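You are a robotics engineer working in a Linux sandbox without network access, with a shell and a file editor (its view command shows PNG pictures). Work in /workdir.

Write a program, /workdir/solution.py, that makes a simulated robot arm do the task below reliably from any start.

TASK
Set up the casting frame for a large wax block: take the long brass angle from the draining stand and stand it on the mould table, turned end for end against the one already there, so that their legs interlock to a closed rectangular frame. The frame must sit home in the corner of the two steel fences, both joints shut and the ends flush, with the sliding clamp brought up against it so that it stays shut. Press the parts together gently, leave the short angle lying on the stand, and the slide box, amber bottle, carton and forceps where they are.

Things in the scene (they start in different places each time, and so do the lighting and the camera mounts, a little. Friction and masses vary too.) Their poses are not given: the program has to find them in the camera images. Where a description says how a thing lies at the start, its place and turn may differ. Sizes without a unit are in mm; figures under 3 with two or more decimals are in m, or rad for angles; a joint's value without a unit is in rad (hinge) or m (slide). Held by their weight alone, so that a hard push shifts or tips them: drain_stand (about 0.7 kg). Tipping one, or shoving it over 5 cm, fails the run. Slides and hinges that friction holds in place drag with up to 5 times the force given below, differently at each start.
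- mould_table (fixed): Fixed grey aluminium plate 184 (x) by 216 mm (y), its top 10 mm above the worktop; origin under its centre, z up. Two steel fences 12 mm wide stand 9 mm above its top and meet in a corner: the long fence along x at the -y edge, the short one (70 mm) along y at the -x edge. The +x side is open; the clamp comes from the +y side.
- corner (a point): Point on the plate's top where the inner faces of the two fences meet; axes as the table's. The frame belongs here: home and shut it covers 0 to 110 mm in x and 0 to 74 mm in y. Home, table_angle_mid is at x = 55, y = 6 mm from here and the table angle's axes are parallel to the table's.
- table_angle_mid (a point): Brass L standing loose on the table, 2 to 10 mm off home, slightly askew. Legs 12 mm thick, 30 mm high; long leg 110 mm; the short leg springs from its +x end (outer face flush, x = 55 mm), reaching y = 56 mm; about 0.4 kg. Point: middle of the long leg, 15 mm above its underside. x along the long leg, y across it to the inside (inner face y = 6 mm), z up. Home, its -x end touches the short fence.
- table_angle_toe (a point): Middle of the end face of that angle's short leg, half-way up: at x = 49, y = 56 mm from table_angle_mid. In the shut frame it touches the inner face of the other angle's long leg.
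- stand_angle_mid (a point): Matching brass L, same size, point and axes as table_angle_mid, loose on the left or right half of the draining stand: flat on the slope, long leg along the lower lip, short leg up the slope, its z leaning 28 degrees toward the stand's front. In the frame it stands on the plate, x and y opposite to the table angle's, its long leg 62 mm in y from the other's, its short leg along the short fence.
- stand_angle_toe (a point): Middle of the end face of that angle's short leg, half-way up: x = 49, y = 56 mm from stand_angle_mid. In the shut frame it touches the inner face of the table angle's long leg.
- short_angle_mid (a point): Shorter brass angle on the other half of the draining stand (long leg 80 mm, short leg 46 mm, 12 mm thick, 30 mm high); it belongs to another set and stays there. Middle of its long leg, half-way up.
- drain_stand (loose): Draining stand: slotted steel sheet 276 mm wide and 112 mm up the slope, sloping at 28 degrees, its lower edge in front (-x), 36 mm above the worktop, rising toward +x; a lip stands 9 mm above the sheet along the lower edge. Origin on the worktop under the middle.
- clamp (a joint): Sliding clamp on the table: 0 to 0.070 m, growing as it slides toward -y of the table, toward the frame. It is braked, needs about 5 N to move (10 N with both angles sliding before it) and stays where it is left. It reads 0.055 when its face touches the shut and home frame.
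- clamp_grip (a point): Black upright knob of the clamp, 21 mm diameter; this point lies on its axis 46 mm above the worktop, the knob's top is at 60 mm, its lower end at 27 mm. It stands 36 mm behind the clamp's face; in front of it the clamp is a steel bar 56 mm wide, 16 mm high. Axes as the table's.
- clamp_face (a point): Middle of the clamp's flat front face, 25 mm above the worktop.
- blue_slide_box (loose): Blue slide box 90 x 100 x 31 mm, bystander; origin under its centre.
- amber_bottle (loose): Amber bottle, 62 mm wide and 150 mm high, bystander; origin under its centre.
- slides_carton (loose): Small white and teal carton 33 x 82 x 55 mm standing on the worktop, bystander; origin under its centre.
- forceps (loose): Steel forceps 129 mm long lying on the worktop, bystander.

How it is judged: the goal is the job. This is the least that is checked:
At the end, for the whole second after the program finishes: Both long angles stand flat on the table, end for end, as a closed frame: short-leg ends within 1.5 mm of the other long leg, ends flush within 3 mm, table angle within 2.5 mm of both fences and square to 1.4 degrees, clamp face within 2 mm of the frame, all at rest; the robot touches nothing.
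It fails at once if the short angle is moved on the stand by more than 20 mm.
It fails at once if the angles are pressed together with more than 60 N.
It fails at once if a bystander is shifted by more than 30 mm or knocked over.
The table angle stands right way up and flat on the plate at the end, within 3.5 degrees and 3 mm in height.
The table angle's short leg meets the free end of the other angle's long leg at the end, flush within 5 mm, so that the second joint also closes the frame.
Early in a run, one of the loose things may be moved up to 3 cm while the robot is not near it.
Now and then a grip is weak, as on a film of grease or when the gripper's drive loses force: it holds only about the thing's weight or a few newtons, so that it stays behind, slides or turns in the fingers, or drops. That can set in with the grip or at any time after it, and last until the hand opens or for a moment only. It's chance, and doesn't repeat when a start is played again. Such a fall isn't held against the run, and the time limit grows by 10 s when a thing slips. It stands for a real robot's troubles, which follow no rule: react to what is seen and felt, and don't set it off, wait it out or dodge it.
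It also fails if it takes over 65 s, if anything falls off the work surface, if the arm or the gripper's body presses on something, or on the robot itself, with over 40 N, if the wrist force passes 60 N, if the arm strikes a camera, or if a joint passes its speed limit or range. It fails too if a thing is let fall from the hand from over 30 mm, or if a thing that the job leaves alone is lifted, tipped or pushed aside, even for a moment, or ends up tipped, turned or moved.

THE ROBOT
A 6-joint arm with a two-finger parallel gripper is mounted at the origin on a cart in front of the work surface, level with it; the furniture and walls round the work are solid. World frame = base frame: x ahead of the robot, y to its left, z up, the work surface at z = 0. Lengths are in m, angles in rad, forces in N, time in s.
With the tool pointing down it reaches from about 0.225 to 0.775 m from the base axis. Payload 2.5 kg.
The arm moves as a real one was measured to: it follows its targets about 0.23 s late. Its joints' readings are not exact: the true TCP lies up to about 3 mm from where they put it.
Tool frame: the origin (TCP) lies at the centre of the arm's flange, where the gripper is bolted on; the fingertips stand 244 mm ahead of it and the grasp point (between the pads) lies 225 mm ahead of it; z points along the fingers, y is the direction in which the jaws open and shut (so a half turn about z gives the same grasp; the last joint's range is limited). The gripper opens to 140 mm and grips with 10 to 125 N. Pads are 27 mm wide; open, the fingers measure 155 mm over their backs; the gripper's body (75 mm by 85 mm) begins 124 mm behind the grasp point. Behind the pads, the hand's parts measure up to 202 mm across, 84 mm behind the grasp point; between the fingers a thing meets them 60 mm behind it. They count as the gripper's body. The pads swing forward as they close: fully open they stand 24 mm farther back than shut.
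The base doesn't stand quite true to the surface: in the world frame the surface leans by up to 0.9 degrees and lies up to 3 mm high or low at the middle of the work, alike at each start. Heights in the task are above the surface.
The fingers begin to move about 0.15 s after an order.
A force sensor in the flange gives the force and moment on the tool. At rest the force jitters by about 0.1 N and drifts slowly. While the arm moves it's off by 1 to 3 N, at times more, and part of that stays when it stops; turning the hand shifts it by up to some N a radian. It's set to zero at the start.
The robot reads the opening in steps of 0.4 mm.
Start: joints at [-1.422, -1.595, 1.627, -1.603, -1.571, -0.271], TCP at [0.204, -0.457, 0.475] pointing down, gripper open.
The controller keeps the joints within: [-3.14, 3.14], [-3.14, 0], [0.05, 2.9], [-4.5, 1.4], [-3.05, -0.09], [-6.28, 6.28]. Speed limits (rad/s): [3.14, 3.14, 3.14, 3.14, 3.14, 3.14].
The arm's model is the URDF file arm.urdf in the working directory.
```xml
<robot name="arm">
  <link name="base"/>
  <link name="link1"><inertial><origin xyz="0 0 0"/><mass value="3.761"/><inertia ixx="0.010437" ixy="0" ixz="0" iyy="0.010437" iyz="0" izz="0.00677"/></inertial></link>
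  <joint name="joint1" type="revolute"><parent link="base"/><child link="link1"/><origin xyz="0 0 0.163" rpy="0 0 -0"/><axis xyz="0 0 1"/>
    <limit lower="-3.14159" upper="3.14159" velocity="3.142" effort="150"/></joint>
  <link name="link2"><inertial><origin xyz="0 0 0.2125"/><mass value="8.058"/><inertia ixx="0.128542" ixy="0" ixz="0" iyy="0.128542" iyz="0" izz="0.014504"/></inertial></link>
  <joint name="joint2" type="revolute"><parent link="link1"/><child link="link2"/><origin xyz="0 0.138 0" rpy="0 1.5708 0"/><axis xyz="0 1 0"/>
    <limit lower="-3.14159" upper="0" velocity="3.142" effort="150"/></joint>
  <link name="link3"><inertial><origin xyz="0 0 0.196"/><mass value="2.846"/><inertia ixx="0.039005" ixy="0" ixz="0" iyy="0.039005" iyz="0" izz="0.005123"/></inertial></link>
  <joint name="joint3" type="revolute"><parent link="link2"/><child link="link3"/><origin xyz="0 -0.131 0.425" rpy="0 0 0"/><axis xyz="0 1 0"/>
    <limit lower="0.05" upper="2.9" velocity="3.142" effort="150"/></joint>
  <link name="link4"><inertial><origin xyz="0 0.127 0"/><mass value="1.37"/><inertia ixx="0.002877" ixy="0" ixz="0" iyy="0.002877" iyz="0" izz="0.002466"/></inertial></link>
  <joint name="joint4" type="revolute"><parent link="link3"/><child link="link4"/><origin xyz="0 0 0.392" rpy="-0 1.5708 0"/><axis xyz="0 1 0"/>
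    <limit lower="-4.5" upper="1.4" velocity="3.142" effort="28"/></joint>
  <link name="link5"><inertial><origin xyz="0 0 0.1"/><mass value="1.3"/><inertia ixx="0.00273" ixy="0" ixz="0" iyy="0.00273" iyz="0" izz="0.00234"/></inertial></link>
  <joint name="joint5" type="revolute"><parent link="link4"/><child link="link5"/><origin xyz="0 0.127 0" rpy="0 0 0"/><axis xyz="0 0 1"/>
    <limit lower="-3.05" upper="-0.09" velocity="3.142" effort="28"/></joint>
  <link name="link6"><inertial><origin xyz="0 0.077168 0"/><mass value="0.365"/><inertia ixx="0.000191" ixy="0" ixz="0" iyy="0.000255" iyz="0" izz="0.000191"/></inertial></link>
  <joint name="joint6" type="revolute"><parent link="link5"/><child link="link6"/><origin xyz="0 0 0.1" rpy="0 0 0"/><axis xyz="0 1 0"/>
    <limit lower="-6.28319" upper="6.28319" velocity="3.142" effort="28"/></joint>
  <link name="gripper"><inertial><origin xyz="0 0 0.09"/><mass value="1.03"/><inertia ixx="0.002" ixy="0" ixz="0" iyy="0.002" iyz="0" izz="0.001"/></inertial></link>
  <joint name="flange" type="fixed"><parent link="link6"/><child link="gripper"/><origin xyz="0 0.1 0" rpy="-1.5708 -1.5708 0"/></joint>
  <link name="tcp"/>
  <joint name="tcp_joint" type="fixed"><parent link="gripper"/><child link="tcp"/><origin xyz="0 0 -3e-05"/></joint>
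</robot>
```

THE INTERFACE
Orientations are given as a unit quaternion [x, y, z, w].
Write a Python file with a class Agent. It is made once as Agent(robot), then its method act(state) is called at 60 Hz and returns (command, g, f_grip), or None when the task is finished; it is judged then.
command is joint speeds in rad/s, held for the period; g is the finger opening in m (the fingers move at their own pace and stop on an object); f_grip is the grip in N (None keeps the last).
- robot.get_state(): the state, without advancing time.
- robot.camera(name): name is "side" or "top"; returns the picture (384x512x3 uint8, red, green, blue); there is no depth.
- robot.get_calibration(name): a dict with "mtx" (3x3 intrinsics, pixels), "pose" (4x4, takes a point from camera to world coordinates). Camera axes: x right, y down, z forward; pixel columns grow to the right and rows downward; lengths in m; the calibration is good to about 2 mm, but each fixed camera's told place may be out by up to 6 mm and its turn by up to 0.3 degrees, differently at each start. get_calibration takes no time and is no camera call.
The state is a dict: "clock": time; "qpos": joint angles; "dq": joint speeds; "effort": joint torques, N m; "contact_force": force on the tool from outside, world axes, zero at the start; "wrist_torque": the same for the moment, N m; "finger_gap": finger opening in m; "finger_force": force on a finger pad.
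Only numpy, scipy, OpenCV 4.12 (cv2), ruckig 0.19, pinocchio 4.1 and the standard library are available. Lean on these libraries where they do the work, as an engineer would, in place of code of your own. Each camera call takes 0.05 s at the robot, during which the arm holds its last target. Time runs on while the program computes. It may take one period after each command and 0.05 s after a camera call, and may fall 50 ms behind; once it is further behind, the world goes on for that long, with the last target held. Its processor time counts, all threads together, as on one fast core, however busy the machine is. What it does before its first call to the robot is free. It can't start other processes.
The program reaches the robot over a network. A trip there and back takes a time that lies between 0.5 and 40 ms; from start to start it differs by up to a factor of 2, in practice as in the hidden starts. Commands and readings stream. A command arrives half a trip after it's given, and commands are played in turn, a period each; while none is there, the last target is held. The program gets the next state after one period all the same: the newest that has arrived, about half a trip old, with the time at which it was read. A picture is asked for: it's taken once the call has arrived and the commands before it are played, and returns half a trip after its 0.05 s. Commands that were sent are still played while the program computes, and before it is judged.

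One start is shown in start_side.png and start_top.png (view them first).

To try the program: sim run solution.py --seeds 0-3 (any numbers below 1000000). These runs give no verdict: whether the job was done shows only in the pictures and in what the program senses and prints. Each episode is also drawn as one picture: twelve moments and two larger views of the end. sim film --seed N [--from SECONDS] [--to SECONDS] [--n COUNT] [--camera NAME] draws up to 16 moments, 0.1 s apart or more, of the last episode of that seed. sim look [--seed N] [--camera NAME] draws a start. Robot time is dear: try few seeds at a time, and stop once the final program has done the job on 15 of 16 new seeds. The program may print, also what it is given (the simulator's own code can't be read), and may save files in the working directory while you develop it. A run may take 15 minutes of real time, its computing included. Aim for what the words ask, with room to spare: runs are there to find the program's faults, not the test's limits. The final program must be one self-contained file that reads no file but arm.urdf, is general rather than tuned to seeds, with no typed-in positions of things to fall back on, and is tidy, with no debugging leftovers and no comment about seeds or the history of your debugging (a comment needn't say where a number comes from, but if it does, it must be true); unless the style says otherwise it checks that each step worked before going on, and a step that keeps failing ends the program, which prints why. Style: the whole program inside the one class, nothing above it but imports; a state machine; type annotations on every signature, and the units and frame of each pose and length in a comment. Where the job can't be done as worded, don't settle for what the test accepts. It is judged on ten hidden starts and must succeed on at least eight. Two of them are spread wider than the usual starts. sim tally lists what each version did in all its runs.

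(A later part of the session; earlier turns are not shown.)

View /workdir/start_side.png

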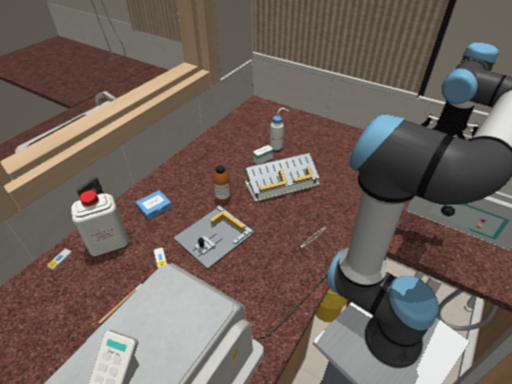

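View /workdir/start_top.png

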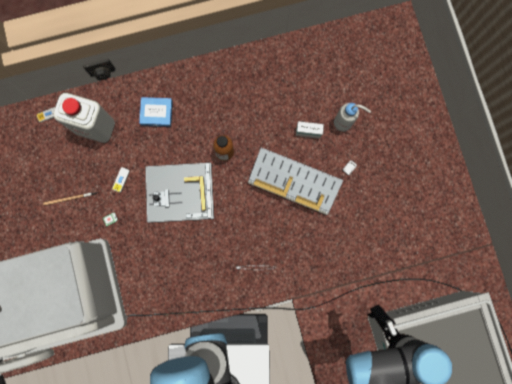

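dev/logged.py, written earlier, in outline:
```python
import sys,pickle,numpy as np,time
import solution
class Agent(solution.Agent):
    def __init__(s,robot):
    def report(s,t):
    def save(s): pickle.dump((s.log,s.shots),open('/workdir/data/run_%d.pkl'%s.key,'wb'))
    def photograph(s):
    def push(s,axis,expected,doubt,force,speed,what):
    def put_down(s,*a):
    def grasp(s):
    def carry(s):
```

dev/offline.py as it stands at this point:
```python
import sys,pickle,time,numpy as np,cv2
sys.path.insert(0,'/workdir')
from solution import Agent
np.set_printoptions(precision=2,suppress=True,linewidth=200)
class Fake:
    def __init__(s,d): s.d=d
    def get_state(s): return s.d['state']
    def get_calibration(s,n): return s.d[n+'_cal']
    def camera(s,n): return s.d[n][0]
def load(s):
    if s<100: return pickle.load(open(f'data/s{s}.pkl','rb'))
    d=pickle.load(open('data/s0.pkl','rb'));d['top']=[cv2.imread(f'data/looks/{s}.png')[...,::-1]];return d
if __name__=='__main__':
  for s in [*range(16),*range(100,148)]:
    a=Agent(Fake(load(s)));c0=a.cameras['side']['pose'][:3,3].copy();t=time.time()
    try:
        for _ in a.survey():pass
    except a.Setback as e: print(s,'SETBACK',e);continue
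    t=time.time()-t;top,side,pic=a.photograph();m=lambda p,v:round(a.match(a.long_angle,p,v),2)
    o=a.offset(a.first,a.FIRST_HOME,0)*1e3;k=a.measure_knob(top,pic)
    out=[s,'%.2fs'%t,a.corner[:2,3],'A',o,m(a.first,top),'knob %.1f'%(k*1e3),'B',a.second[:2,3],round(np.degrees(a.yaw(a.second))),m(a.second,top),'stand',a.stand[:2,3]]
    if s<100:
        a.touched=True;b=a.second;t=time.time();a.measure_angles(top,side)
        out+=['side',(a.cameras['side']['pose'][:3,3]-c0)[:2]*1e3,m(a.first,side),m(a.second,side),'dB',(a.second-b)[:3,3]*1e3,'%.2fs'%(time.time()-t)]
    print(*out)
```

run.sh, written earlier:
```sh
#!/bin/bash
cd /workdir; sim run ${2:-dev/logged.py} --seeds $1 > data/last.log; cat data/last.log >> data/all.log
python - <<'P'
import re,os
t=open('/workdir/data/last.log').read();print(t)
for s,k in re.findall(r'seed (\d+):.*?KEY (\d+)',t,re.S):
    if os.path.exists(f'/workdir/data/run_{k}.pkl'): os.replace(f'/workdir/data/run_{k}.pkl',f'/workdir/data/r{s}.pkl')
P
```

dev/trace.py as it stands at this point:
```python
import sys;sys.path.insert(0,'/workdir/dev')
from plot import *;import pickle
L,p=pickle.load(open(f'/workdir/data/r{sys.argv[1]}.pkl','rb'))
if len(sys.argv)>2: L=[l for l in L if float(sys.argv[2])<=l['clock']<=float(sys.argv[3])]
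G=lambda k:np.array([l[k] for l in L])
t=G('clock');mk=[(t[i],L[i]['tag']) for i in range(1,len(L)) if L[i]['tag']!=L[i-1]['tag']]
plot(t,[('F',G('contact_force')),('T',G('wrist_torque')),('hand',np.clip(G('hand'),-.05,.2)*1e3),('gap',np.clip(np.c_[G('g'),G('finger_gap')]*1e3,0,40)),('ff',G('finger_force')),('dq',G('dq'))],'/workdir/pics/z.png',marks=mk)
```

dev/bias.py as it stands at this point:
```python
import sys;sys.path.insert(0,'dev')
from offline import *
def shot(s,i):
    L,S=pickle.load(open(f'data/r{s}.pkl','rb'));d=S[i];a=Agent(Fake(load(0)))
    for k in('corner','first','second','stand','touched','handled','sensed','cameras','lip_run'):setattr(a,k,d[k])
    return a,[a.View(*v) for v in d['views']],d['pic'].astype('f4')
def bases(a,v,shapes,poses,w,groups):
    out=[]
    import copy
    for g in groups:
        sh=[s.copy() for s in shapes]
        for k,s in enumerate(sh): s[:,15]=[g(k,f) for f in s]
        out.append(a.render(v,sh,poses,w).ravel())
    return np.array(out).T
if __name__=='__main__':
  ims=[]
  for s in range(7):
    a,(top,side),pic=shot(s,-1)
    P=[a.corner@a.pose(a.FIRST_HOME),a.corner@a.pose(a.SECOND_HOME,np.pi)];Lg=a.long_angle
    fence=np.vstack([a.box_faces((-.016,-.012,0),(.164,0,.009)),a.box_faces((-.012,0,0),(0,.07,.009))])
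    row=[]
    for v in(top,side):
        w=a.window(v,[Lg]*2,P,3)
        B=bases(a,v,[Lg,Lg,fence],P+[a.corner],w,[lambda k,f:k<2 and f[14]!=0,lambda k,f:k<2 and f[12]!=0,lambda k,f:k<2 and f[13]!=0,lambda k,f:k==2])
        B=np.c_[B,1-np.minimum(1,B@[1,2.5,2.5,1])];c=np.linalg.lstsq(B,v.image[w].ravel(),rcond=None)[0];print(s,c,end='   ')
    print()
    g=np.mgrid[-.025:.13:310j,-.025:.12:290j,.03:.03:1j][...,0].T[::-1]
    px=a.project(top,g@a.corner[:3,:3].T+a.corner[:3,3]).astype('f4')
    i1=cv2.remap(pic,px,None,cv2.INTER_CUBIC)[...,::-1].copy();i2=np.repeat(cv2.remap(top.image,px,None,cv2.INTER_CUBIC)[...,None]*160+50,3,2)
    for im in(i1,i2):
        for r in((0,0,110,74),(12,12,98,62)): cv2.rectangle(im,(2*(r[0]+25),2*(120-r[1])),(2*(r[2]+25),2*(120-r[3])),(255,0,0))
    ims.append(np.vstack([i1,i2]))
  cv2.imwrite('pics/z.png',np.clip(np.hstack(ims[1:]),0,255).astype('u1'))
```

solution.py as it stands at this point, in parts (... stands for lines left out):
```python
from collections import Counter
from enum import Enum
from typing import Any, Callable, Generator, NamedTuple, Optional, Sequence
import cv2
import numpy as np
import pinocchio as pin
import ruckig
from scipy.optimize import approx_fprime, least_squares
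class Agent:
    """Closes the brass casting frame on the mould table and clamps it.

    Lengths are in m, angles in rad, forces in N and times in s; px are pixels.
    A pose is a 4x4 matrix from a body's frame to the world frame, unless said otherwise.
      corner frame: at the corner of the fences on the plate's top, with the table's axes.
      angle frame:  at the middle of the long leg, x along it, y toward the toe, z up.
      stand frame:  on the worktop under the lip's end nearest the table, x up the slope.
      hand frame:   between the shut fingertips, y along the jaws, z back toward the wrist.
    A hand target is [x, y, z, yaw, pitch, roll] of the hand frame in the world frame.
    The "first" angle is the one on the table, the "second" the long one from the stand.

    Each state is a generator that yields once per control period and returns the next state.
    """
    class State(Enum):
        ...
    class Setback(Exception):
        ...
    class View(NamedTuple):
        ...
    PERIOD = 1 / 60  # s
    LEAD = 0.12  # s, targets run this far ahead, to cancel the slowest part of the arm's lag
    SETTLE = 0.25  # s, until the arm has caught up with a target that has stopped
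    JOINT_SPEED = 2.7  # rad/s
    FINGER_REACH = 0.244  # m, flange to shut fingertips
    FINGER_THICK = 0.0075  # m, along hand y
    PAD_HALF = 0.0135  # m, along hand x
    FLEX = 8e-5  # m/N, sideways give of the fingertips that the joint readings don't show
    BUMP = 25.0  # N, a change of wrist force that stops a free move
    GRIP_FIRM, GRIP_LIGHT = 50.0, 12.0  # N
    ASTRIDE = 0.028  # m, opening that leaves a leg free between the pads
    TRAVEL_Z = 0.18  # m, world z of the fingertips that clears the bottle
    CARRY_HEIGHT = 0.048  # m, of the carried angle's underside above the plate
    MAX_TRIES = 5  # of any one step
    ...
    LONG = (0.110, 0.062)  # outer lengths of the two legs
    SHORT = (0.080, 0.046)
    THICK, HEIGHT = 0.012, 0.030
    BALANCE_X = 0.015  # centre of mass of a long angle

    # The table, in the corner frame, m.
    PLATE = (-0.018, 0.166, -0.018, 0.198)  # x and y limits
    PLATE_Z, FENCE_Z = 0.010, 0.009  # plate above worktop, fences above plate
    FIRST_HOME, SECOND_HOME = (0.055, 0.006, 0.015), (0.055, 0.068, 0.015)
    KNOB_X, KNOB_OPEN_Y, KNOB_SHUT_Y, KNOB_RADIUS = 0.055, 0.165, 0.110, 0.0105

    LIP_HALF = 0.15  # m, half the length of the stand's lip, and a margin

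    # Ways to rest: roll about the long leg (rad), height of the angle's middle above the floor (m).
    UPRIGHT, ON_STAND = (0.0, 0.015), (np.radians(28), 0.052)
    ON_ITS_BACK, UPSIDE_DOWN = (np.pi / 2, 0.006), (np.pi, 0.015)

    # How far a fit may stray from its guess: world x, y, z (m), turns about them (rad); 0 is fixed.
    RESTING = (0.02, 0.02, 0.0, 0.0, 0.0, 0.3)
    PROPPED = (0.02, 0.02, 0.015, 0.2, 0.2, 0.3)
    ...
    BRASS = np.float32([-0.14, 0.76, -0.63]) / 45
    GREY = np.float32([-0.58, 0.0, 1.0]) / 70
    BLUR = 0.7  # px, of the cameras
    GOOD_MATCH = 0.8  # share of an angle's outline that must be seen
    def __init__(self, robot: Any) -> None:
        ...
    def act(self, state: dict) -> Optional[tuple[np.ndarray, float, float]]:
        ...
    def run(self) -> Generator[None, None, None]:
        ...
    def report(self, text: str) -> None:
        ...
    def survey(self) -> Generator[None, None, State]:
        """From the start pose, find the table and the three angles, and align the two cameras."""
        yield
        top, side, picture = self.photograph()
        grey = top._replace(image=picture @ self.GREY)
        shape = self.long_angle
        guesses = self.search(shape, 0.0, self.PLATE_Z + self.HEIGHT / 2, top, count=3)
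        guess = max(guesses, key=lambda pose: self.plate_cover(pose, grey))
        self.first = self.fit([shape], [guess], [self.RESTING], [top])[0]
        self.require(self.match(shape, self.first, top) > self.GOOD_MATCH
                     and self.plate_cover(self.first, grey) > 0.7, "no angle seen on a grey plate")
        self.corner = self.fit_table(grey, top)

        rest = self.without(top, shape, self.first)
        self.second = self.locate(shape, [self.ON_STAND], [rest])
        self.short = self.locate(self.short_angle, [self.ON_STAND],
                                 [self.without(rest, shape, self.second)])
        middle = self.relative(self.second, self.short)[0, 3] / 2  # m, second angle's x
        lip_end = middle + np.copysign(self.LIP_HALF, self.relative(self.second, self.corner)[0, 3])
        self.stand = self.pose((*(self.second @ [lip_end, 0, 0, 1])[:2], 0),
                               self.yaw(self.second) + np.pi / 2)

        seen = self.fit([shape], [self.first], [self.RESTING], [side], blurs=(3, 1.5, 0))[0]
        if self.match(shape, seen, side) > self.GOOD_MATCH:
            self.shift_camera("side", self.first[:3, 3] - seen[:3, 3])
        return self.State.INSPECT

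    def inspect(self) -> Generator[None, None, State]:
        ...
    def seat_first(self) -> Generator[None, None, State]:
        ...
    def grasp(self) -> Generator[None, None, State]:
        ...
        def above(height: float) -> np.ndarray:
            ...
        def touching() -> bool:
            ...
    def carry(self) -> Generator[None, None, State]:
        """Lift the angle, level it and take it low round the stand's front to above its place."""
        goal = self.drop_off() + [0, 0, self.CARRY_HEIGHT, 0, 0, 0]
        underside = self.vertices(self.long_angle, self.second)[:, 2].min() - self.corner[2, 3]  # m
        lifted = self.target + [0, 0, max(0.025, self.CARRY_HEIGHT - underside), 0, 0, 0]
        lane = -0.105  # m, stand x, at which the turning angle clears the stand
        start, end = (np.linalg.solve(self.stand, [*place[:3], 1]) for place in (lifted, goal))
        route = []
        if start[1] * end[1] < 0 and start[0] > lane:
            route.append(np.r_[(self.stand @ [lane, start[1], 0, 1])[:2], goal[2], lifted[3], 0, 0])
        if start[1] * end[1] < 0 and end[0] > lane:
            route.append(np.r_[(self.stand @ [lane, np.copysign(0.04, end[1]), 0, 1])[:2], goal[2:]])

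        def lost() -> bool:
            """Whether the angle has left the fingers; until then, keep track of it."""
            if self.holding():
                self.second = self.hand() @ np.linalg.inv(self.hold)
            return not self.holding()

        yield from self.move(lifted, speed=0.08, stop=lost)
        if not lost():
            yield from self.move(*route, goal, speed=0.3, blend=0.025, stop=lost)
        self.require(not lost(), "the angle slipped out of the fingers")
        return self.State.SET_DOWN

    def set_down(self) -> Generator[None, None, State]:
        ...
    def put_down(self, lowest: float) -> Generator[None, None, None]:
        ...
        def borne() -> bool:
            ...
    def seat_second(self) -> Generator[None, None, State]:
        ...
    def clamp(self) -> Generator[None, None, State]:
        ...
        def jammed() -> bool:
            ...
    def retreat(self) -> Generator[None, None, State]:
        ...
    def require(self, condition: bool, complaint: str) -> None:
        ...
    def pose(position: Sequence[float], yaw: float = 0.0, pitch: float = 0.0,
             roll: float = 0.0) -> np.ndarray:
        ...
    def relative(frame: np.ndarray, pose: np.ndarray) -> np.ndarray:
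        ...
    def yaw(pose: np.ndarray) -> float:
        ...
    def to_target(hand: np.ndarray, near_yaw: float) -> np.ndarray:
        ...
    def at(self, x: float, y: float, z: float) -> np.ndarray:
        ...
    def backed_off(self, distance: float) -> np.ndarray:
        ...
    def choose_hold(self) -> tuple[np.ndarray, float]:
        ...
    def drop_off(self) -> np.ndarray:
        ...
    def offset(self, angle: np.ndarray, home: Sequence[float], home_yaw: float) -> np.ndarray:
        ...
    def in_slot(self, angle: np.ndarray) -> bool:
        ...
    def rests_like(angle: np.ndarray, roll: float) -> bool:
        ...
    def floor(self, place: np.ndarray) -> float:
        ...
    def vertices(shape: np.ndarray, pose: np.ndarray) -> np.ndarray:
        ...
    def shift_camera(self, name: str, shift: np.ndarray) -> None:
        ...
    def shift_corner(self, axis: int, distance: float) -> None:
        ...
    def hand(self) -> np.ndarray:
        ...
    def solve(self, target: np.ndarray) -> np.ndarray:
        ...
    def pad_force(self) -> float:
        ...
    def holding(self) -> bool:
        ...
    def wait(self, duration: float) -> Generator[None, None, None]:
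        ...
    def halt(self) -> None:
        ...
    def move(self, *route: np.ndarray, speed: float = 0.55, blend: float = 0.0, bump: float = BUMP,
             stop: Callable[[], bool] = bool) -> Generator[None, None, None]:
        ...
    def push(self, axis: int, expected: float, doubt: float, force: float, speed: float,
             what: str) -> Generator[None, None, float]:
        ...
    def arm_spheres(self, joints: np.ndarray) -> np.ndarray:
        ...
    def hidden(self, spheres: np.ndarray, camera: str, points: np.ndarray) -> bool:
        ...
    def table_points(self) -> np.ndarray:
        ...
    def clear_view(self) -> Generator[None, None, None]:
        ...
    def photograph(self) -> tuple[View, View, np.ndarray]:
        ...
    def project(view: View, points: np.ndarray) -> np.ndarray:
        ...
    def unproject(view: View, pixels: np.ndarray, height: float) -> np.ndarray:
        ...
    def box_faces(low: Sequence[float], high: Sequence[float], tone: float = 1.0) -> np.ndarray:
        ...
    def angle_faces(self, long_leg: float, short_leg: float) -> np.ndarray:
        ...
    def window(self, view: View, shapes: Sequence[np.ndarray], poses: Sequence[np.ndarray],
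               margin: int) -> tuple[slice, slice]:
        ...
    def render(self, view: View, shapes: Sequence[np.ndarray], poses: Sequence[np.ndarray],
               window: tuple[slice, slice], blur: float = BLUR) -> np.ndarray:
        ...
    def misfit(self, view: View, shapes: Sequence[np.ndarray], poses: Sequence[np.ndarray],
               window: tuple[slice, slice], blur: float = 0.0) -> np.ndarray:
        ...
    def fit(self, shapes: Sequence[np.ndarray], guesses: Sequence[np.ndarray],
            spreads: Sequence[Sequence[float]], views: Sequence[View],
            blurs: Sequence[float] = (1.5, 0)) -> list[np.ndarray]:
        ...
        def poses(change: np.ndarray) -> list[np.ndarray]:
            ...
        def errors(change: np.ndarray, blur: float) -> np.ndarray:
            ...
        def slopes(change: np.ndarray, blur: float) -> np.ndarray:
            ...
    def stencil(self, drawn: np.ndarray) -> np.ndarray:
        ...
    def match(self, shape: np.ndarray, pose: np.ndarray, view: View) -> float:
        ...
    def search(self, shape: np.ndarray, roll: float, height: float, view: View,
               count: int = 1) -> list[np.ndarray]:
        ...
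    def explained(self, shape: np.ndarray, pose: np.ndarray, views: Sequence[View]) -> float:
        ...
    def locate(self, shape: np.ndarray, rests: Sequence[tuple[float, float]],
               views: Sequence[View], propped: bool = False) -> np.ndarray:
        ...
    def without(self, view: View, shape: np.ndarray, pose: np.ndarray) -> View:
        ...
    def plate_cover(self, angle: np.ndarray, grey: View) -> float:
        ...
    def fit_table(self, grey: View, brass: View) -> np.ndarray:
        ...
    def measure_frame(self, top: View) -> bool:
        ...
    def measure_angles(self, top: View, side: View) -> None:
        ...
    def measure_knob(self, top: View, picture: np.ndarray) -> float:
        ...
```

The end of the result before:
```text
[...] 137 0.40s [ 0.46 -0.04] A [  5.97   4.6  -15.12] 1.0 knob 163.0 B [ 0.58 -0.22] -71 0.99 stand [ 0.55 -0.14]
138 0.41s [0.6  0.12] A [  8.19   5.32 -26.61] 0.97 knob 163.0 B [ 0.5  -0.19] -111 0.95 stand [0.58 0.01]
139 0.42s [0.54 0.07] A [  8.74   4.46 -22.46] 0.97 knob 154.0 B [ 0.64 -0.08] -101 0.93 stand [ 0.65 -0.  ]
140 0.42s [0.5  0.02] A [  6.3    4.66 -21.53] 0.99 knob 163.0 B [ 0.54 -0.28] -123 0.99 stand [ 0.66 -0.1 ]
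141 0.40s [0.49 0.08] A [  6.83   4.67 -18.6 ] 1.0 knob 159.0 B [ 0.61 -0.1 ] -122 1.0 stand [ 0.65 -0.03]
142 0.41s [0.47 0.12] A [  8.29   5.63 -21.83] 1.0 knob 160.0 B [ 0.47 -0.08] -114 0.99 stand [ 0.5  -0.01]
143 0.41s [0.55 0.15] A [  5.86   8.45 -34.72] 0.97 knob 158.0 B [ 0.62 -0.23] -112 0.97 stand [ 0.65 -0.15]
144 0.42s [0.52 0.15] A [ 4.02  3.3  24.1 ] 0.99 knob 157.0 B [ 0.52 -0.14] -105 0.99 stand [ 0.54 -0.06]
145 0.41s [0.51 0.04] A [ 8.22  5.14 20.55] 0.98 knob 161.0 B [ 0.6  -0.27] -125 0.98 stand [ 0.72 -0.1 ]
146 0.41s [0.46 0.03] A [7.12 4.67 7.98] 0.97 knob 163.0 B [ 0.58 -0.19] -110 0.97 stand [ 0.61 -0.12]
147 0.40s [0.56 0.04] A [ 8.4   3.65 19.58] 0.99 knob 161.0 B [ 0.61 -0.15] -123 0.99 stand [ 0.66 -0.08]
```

```bash
cd /workdir; python - <<'E'
s=open('solution.py').read()
def rep(a,b):
    global s
    assert s.count(a)==1,a
    s=s.replace(a,b)
def sect(a,b,new): rep(s[s.index(a):s.index(b)],new)
rep("on the worktop under the lip's end nearest the table, x up the slope.","on the worktop under the middle of the lip, x toward the slope's top.")
rep("    LIP_HALF = 0.15  # m, half the length of the stand's lip, and a margin\n\n","")
sect("        lip_end = middle","        seen = self.fit([shape]",'''        self.stand = self.pose((*(self.second @ [middle, 0, 0, 1])[:2], 0),
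                               self.yaw(self.second) + np.pi / 2)

''')
sect("        lane = -0.105","        def lost()",'''        lane, flank = -0.105, 0.23  # m, stand x and |y| at which the turning angle clears the stand
        start, end = (np.linalg.solve(self.stand, [*place[:3], 1]) for place in (lifted, goal))
        route = []
        if abs(start[1]) < min(flank, abs(end[1]) - 0.05) or start[1] * end[1] < 0 or on_stand:
            pass

''')
rep('''        if abs(start[1]) < min(flank, abs(end[1]) - 0.05) or start[1] * end[1] < 0 or on_stand:
            pass
''','''        if abs(start[1]) < flank and self.floor(lifted[:3]) < self.corner[2, 3]:
            if start[0] > lane:
                route.append(np.r_[(self.stand @ [lane, start[1], 0, 1])[:2], goal[2],
                                   lifted[3], 0, 0])
            if end[0] > lane:
                route.append(np.r_[(self.stand @ [lane, np.clip(end[1], -flank, flank), 0, 1])[:2],
                                   goal[2:]])
''')
open('solution.py','w').write(s)
E
cat > dev/dropper.py <<'E'
import sys,json,numpy as np
sys.path.insert(0,'/workdir/dev')
import logged
class Agent(logged.Agent):
    def __init__(s,robot):
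        super().__init__(robot);s.plan=json.load(open('/workdir/dev/plan.json'));s.t0=None;s.p0=None;s.n=0
        s.dist=s.plan.pop(0);json.dump(s.plan,open('/workdir/dev/plan.json','w'))
    def act(s,st):
        r=super().act(st)
        if r and s.tag.startswith('carry') and s.t0 is None:
            if s.p0 is None: s.p0=s.target[:2].copy()
            d=s.dist[0]
            if (d>0 and np.linalg.norm(s.target[:2]-s.p0)>d) or (d<0 and np.linalg.norm(s.target[:2]-s.drop_off()[:2])<-d): s.t0=st['clock'];print('   LOOSEN',s.dist)
        if r and s.t0 is not None and st['clock']-s.t0<s.dist[2]: return r[0],s.dist[1],r[2]
        return r
E
echo '[[0.008,0.0125,0.35]]' > dev/plan.json; dev/run.sh 7 dev/dropper.py;  echo '[[0.09,0.0119,0.5]]' > dev/plan.json; dev/run.sh 8 dev/dropper.py
```

```text
seed 7: ran (32.7 s, 0.66 s of it while the program computed)
  peaks (forces smoothed over 0.04 s; joint_speed as a share of its limit): {'wrist_N': 18.76, 'joint_speed': 0.71}
  printed:
    KEY 10808
      0.0 s  find the table and the angles
      0.0 s  inspect the work
      2.1 s  seat the table angle
             push plate: -2.2 mm (thr 1.0 N)
             push long fence: 0.5 mm (thr 6.0 N)
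             push short fence: -1.0 mm (thr 6.0 N)
     10.3 s  inspect the work
     12.3 s  off home (x mm, y mm, mrad): first [-0.4  0.9 -5.7], second away
     12.3 s  grasp the second angle
             B [ 483.4 -211.3   49.8] [-114.1    0.    28. ] match [0.97, 0.64] moved [0.1 0.  0. ]
             first touch gap 13.2 (order 1.0), held 9.2
     15.9 s  carry the second angle
       LOOSEN [0.008, 0.0125, 0.35]
             carry ff 0.6..50.5 gap 9.2..12.4
     18.8 s  set the second angle down
             landed hand z 15.2
     21.5 s  seat the second angle
             push short fence: 0.2 mm (thr 6.0 N)
             push table angle: 0.4 mm (thr 8.0 N)
     24.0 s  inspect the work
     25.5 s  off home (x mm, y mm, mrad): first [-0.4  0.6 -0.4], second [-0.4  0.4 -0.7]
     25.5 s  bring up the clamp
             push frame: 0.6 mm (thr 16.4 N)
     29.7 s  inspect the work
     31.2 s  off home (x mm, y mm, mrad): first [-0.4  0.6  0.4], second [-0.3  0.5 -1.6]
     31.2 s  done
seed 7 drawn, picture: /workdir/pics/film_26_7.png
1 run

seed 8: ran (32.62 s, 0.66 s of it while the program computed)
  peaks (forces smoothed over 0.04 s; joint_speed as a share of its limit): {'wrist_N': 18.64, 'joint_speed': 0.71}
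  printed:
    KEY 14472
      0.0 s  find the table and the angles
      0.0 s  inspect the work
      2.3 s  seat the table angle
             push plate: -2.4 mm (thr 1.0 N)
             push long fence: 2.7 mm (thr 6.0 N)
             push short fence: 3.6 mm (thr 6.0 N)
     10.2 s  inspect the work
     12.2 s  off home (x mm, y mm, mrad): first [  0.1   1.2 -11.7], second away
     12.2 s  grasp the second angle
             B [ 485.4 -327.5   49.6] [-107.9    0.    28. ] match [1.0, 0.62] moved [-0.  -0.1  0. ]
             first touch gap 13.6 (order 1.0), held 9.6
     15.8 s  carry the second angle
       LOOSEN [0.09, 0.0119, 0.5]
             carry ff 2.2..50.8 gap 9.2..12.0
     18.7 s  set the second angle down
             landed hand z 12.2
     21.6 s  seat the second angle
             push short fence: -0.1 mm (thr 6.0 N)
             push table angle: 0.1 mm (thr 8.0 N)
     24.2 s  inspect the work
     25.6 s  off home (x mm, y mm, mrad): first [0.3 0.4 1. ], second [ 0.6  0.  -0.4]
     25.6 s  bring up the clamp
             push frame: 0.3 mm (thr 14.9 N)
     29.6 s  inspect the work
     31.1 s  off home (x mm, y mm, mrad): first [ 0.2  0.3 -0.2], second [ 0.6 -0.5  2. ]
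     31.1 s  done
seed 8 drawn, picture: /workdir/pics/film_27_8.png
1 run
```

```bash
cd /workdir; echo '[[0.012,0.018,0.3]]' > dev/plan.json; dev/run.sh 9 dev/dropper.py;  echo '[[0.15,0.0145,0.3]]' > dev/plan.json; dev/run.sh 10 dev/dropper.py; echo '[[-0.10,0.016,0.3]]' > dev/plan.json; dev/run.sh 11 dev/dropper.py
cat > dev/shots.py <<'E'
import sys;sys.path.insert(0,'/workdir/dev')
from offline import *
rows=[]
for s in sys.argv[1:]:
    L,S=pickle.load(open(f'data/r{s}.pkl','rb'));row=[]
    for i,d in enumerate(S[2:8],2):
        a=Agent(Fake(load(0)));top,side=[a.View(*v) for v in d['views']];nxt=S[min(i+1,len(S)-1)]
        c=a.project(top,(d['second'][:3,3]+d['corner'][:3,3])/2).astype(int);c2=a.project(side,(d['second'][:3,3]+d['corner'][:3,3])/2).astype(int)
        im=cv2.getRectSubPix(d['pic'][...,::-1].copy(),(150,110),tuple(map(float,c)))
        sd=cv2.getRectSubPix(np.clip(side.image*160+50*side.visible,0,255).astype('u1'),(150,110),tuple(map(float,c2)))
        row.append(cv2.resize(np.vstack([im,np.repeat(sd[...,None],3,2)]),None,fx=2.1,fy=2.1,interpolation=cv2.INTER_CUBIC))
    rows.append(np.hstack((row+[row[0]*0]*6)[:6]))
cv2.imwrite('pics/z.png',np.vstack(rows))
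E
python dev/shots.py 9 10 11
```

View /workdir/pics/z.png

```text
seed 9: ran (46.6 s, 2.03 s of it while the program computed)
  peaks (forces smoothed over 0.04 s; joint_speed as a share of its limit): {'wrist_N': 24.56, 'joint_speed': 0.63}
  printed:
    KEY 14056
      0.0 s  find the table and the angles
      0.0 s  inspect the work
      2.2 s  seat the table angle
             push plate: -2.3 mm (thr 1.0 N)
             push long fence: 0.4 mm (thr 6.0 N)
             push short fence: -5.2 mm (thr 6.0 N)
     10.7 s  inspect the work
     12.6 s  off home (x mm, y mm, mrad): first [ 0.1  1.4 -7.7], second away
     12.6 s  grasp the second angle
             B [ 548.6 -291.    49.7] [-120.2    0.    28. ] match [1.0, 0.8] moved [-0. -0. -0.]
             first touch gap 14.0 (order 1.9), held 9.2
     16.3 s  carry the second angle
       LOOSEN [0.012, 0.018, 0.3]
             carry ff 0.0..48.9 gap 0.0..18.0
     17.9 s  setback: the angle slipped out of the fingers
     17.9 s  back away
     18.4 s  inspect the work
     19.5 s  off home (x mm, y mm, mrad): first [ 0.1  1.4 -8.2], second away
     19.5 s  grasp the second angle
             B [ 493.9 -261.1    3.7] [-134.2    0.    90. ] match [1.0, 0.6] moved [ 21.4 -16.8 -65.4]
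             first touch gap 15.2 (order 2.9), held 10.0
     24.6 s  carry the second angle
             carry ff 48.6..48.9 gap 10.0..10.0
     27.0 s  set the second angle down
             landed hand z 28.8
     29.8 s  back away
     30.2 s  inspect the work
     32.2 s  off home (x mm, y mm, mrad): first [ 0.1  1.4 -8.2], second [ 23.8   5.5 -18.8]
     32.2 s  seat the second angle
             push short fence: -0.1 mm (thr 6.0 N)
             push table angle: 0.1 mm (thr 8.0 N)
     37.9 s  inspect the work
     39.3 s  off home (x mm, y mm, mrad): first [0.  0.9 2.2], second [-0.1  0.5 -2.1]
     39.3 s  bring up the clamp
             push frame: 0.4 mm (thr 20.4 N)
     43.5 s  inspect the work
     45.0 s  off home (x mm, y mm, mrad): first [0.1 0.9 3.2], second [-0.1  0.4 -2.6]
     45.0 s  done
seed 9 drawn, picture: /workdir/pics/film_28_9.png
1 run

seed 10: ran (40.29 s, 1.39 s of it while the program computed)
  peaks (forces smoothed over 0.04 s; joint_speed as a share of its limit): {'wrist_N': 22.98, 'joint_speed': 0.72}
  printed:
    KEY 1983
      0.0 s  find the table and the angles
      0.0 s  inspect the work
      2.3 s  seat the table angle
             push plate: -2.8 mm (thr 1.0 N)
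             push long fence: -2.2 mm (thr 6.0 N)
             push short fence: 2.3 mm (thr 6.0 N)
     10.5 s  inspect the work
     12.6 s  off home (x mm, y mm, mrad): first [-0.3  1.3 -8.8], second away
     12.6 s  grasp the second angle
             B [ 523.2 -344.5   49.2] [-123.4    0.    28. ] match [0.96, 0.66] moved [ 0.2 -0.3  0. ]
             first touch gap 14.0 (order 1.9), held 9.6
     16.2 s  carry the second angle
       LOOSEN [0.15, 0.0145, 0.3]
             carry ff 0.0..49.0 gap 0.0..14.4
     18.6 s  setback: the angle slipped out of the fingers
     18.6 s  back away
     19.1 s  inspect the work
     20.1 s  off home (x mm, y mm, mrad): first [-0.3  1.3 -8.5], second away
     20.1 s  grasp the second angle
             B [ 436.5 -149.5   12.2] [-145.6    0.     0. ] match [1.0, 0.97] moved [-32.1 -37.8 -58.8]
             first touch gap 15.2 (order 2.9), held 9.2
     24.5 s  carry the second angle
             carry ff 48.6..49.2 gap 9.2..9.2
     26.5 s  set the second angle down
             landed hand z 12.6
     29.4 s  seat the second angle
             push short fence: -0.1 mm (thr 6.0 N)
             push table angle: 0.3 mm (thr 8.0 N)
     31.9 s  inspect the work
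     33.3 s  off home (x mm, y mm, mrad): first [-0.1  0.7  1.4], second [ 0.4  0.1 -1.4]
     33.3 s  bring up the clamp
             push frame: 0.7 mm (thr 20.3 N)
     37.4 s  inspect the work
     38.8 s  off home (x mm, y mm, mrad): first [-0.1  0.7  1.5], second [ 0.3 -0.1 -0.9]
     38.8 s  done
seed 10 drawn, picture: /workdir/pics/film_29_10.png
1 run

seed 11: ran (40.0 s, 1.39 s of it while the program computed)
  peaks (forces smoothed over 0.04 s; joint_speed as a share of its limit): {'wrist_N': 23.39, 'joint_speed': 0.65}
  printed:
    KEY 33356
      0.0 s  find the table and the angles
      0.0 s  inspect the work
      2.0 s  seat the table angle
             push plate: -3.3 mm (thr 1.0 N)
             push long fence: 5.6 mm (thr 6.0 N)
             push short fence: 9.7 mm (thr 6.0 N)
      9.2 s  inspect the work
     11.4 s  off home (x mm, y mm, mrad): first [-0.6  0.9 -6.1], second away
     11.4 s  grasp the second angle
             B [ 580.2 -141.9   48.7] [-100.3    0.    28. ] match [0.99, 0.9] moved [-0.1  0.  -0. ]
             first touch gap 13.6 (order 1.9), held 9.6
     15.0 s  carry the second angle
       LOOSEN [-0.1, 0.016, 0.3]
             carry ff 0.0..49.0 gap 9.2..16.0
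     17.9 s  set the second angle down
     18.6 s  setback: the angle slipped out of the fingers
     18.6 s  back away
     19.1 s  inspect the work
     20.4 s  off home (x mm, y mm, mrad): first [ -0.8   2.  -13.7], second away
     20.4 s  grasp the second angle
             B [552.3  97.2  21.7] [158.4  -0.    0. ] match [1.0, 0.89] moved [-28.8 -28.9 -22. ]
             first touch gap 13.6 (order 1.9), held 9.6
     24.8 s  carry the second angle
             carry ff 48.7..49.5 gap 9.6..9.6
     26.0 s  set the second angle down
             landed hand z 14.1
     28.7 s  seat the second angle
             push short fence: 0.1 mm (thr 6.0 N)
             push table angle: 0.4 mm (thr 8.0 N)
     31.2 s  inspect the work
     32.7 s  off home (x mm, y mm, mrad): first [0.2 0.6 2.6], second [ 0.1  0.1 -4.5]
     32.7 s  bring up the clamp
             push frame: 0.7 mm (thr 20.3 N)
     36.9 s  inspect the work
     38.5 s  off home (x mm, y mm, mrad): first [0.1 0.6 1.9], second [ 0.1  0.1 -4.7]
     38.5 s  done
seed 11 drawn, picture: /workdir/pics/film_30_11.png
1 run
```

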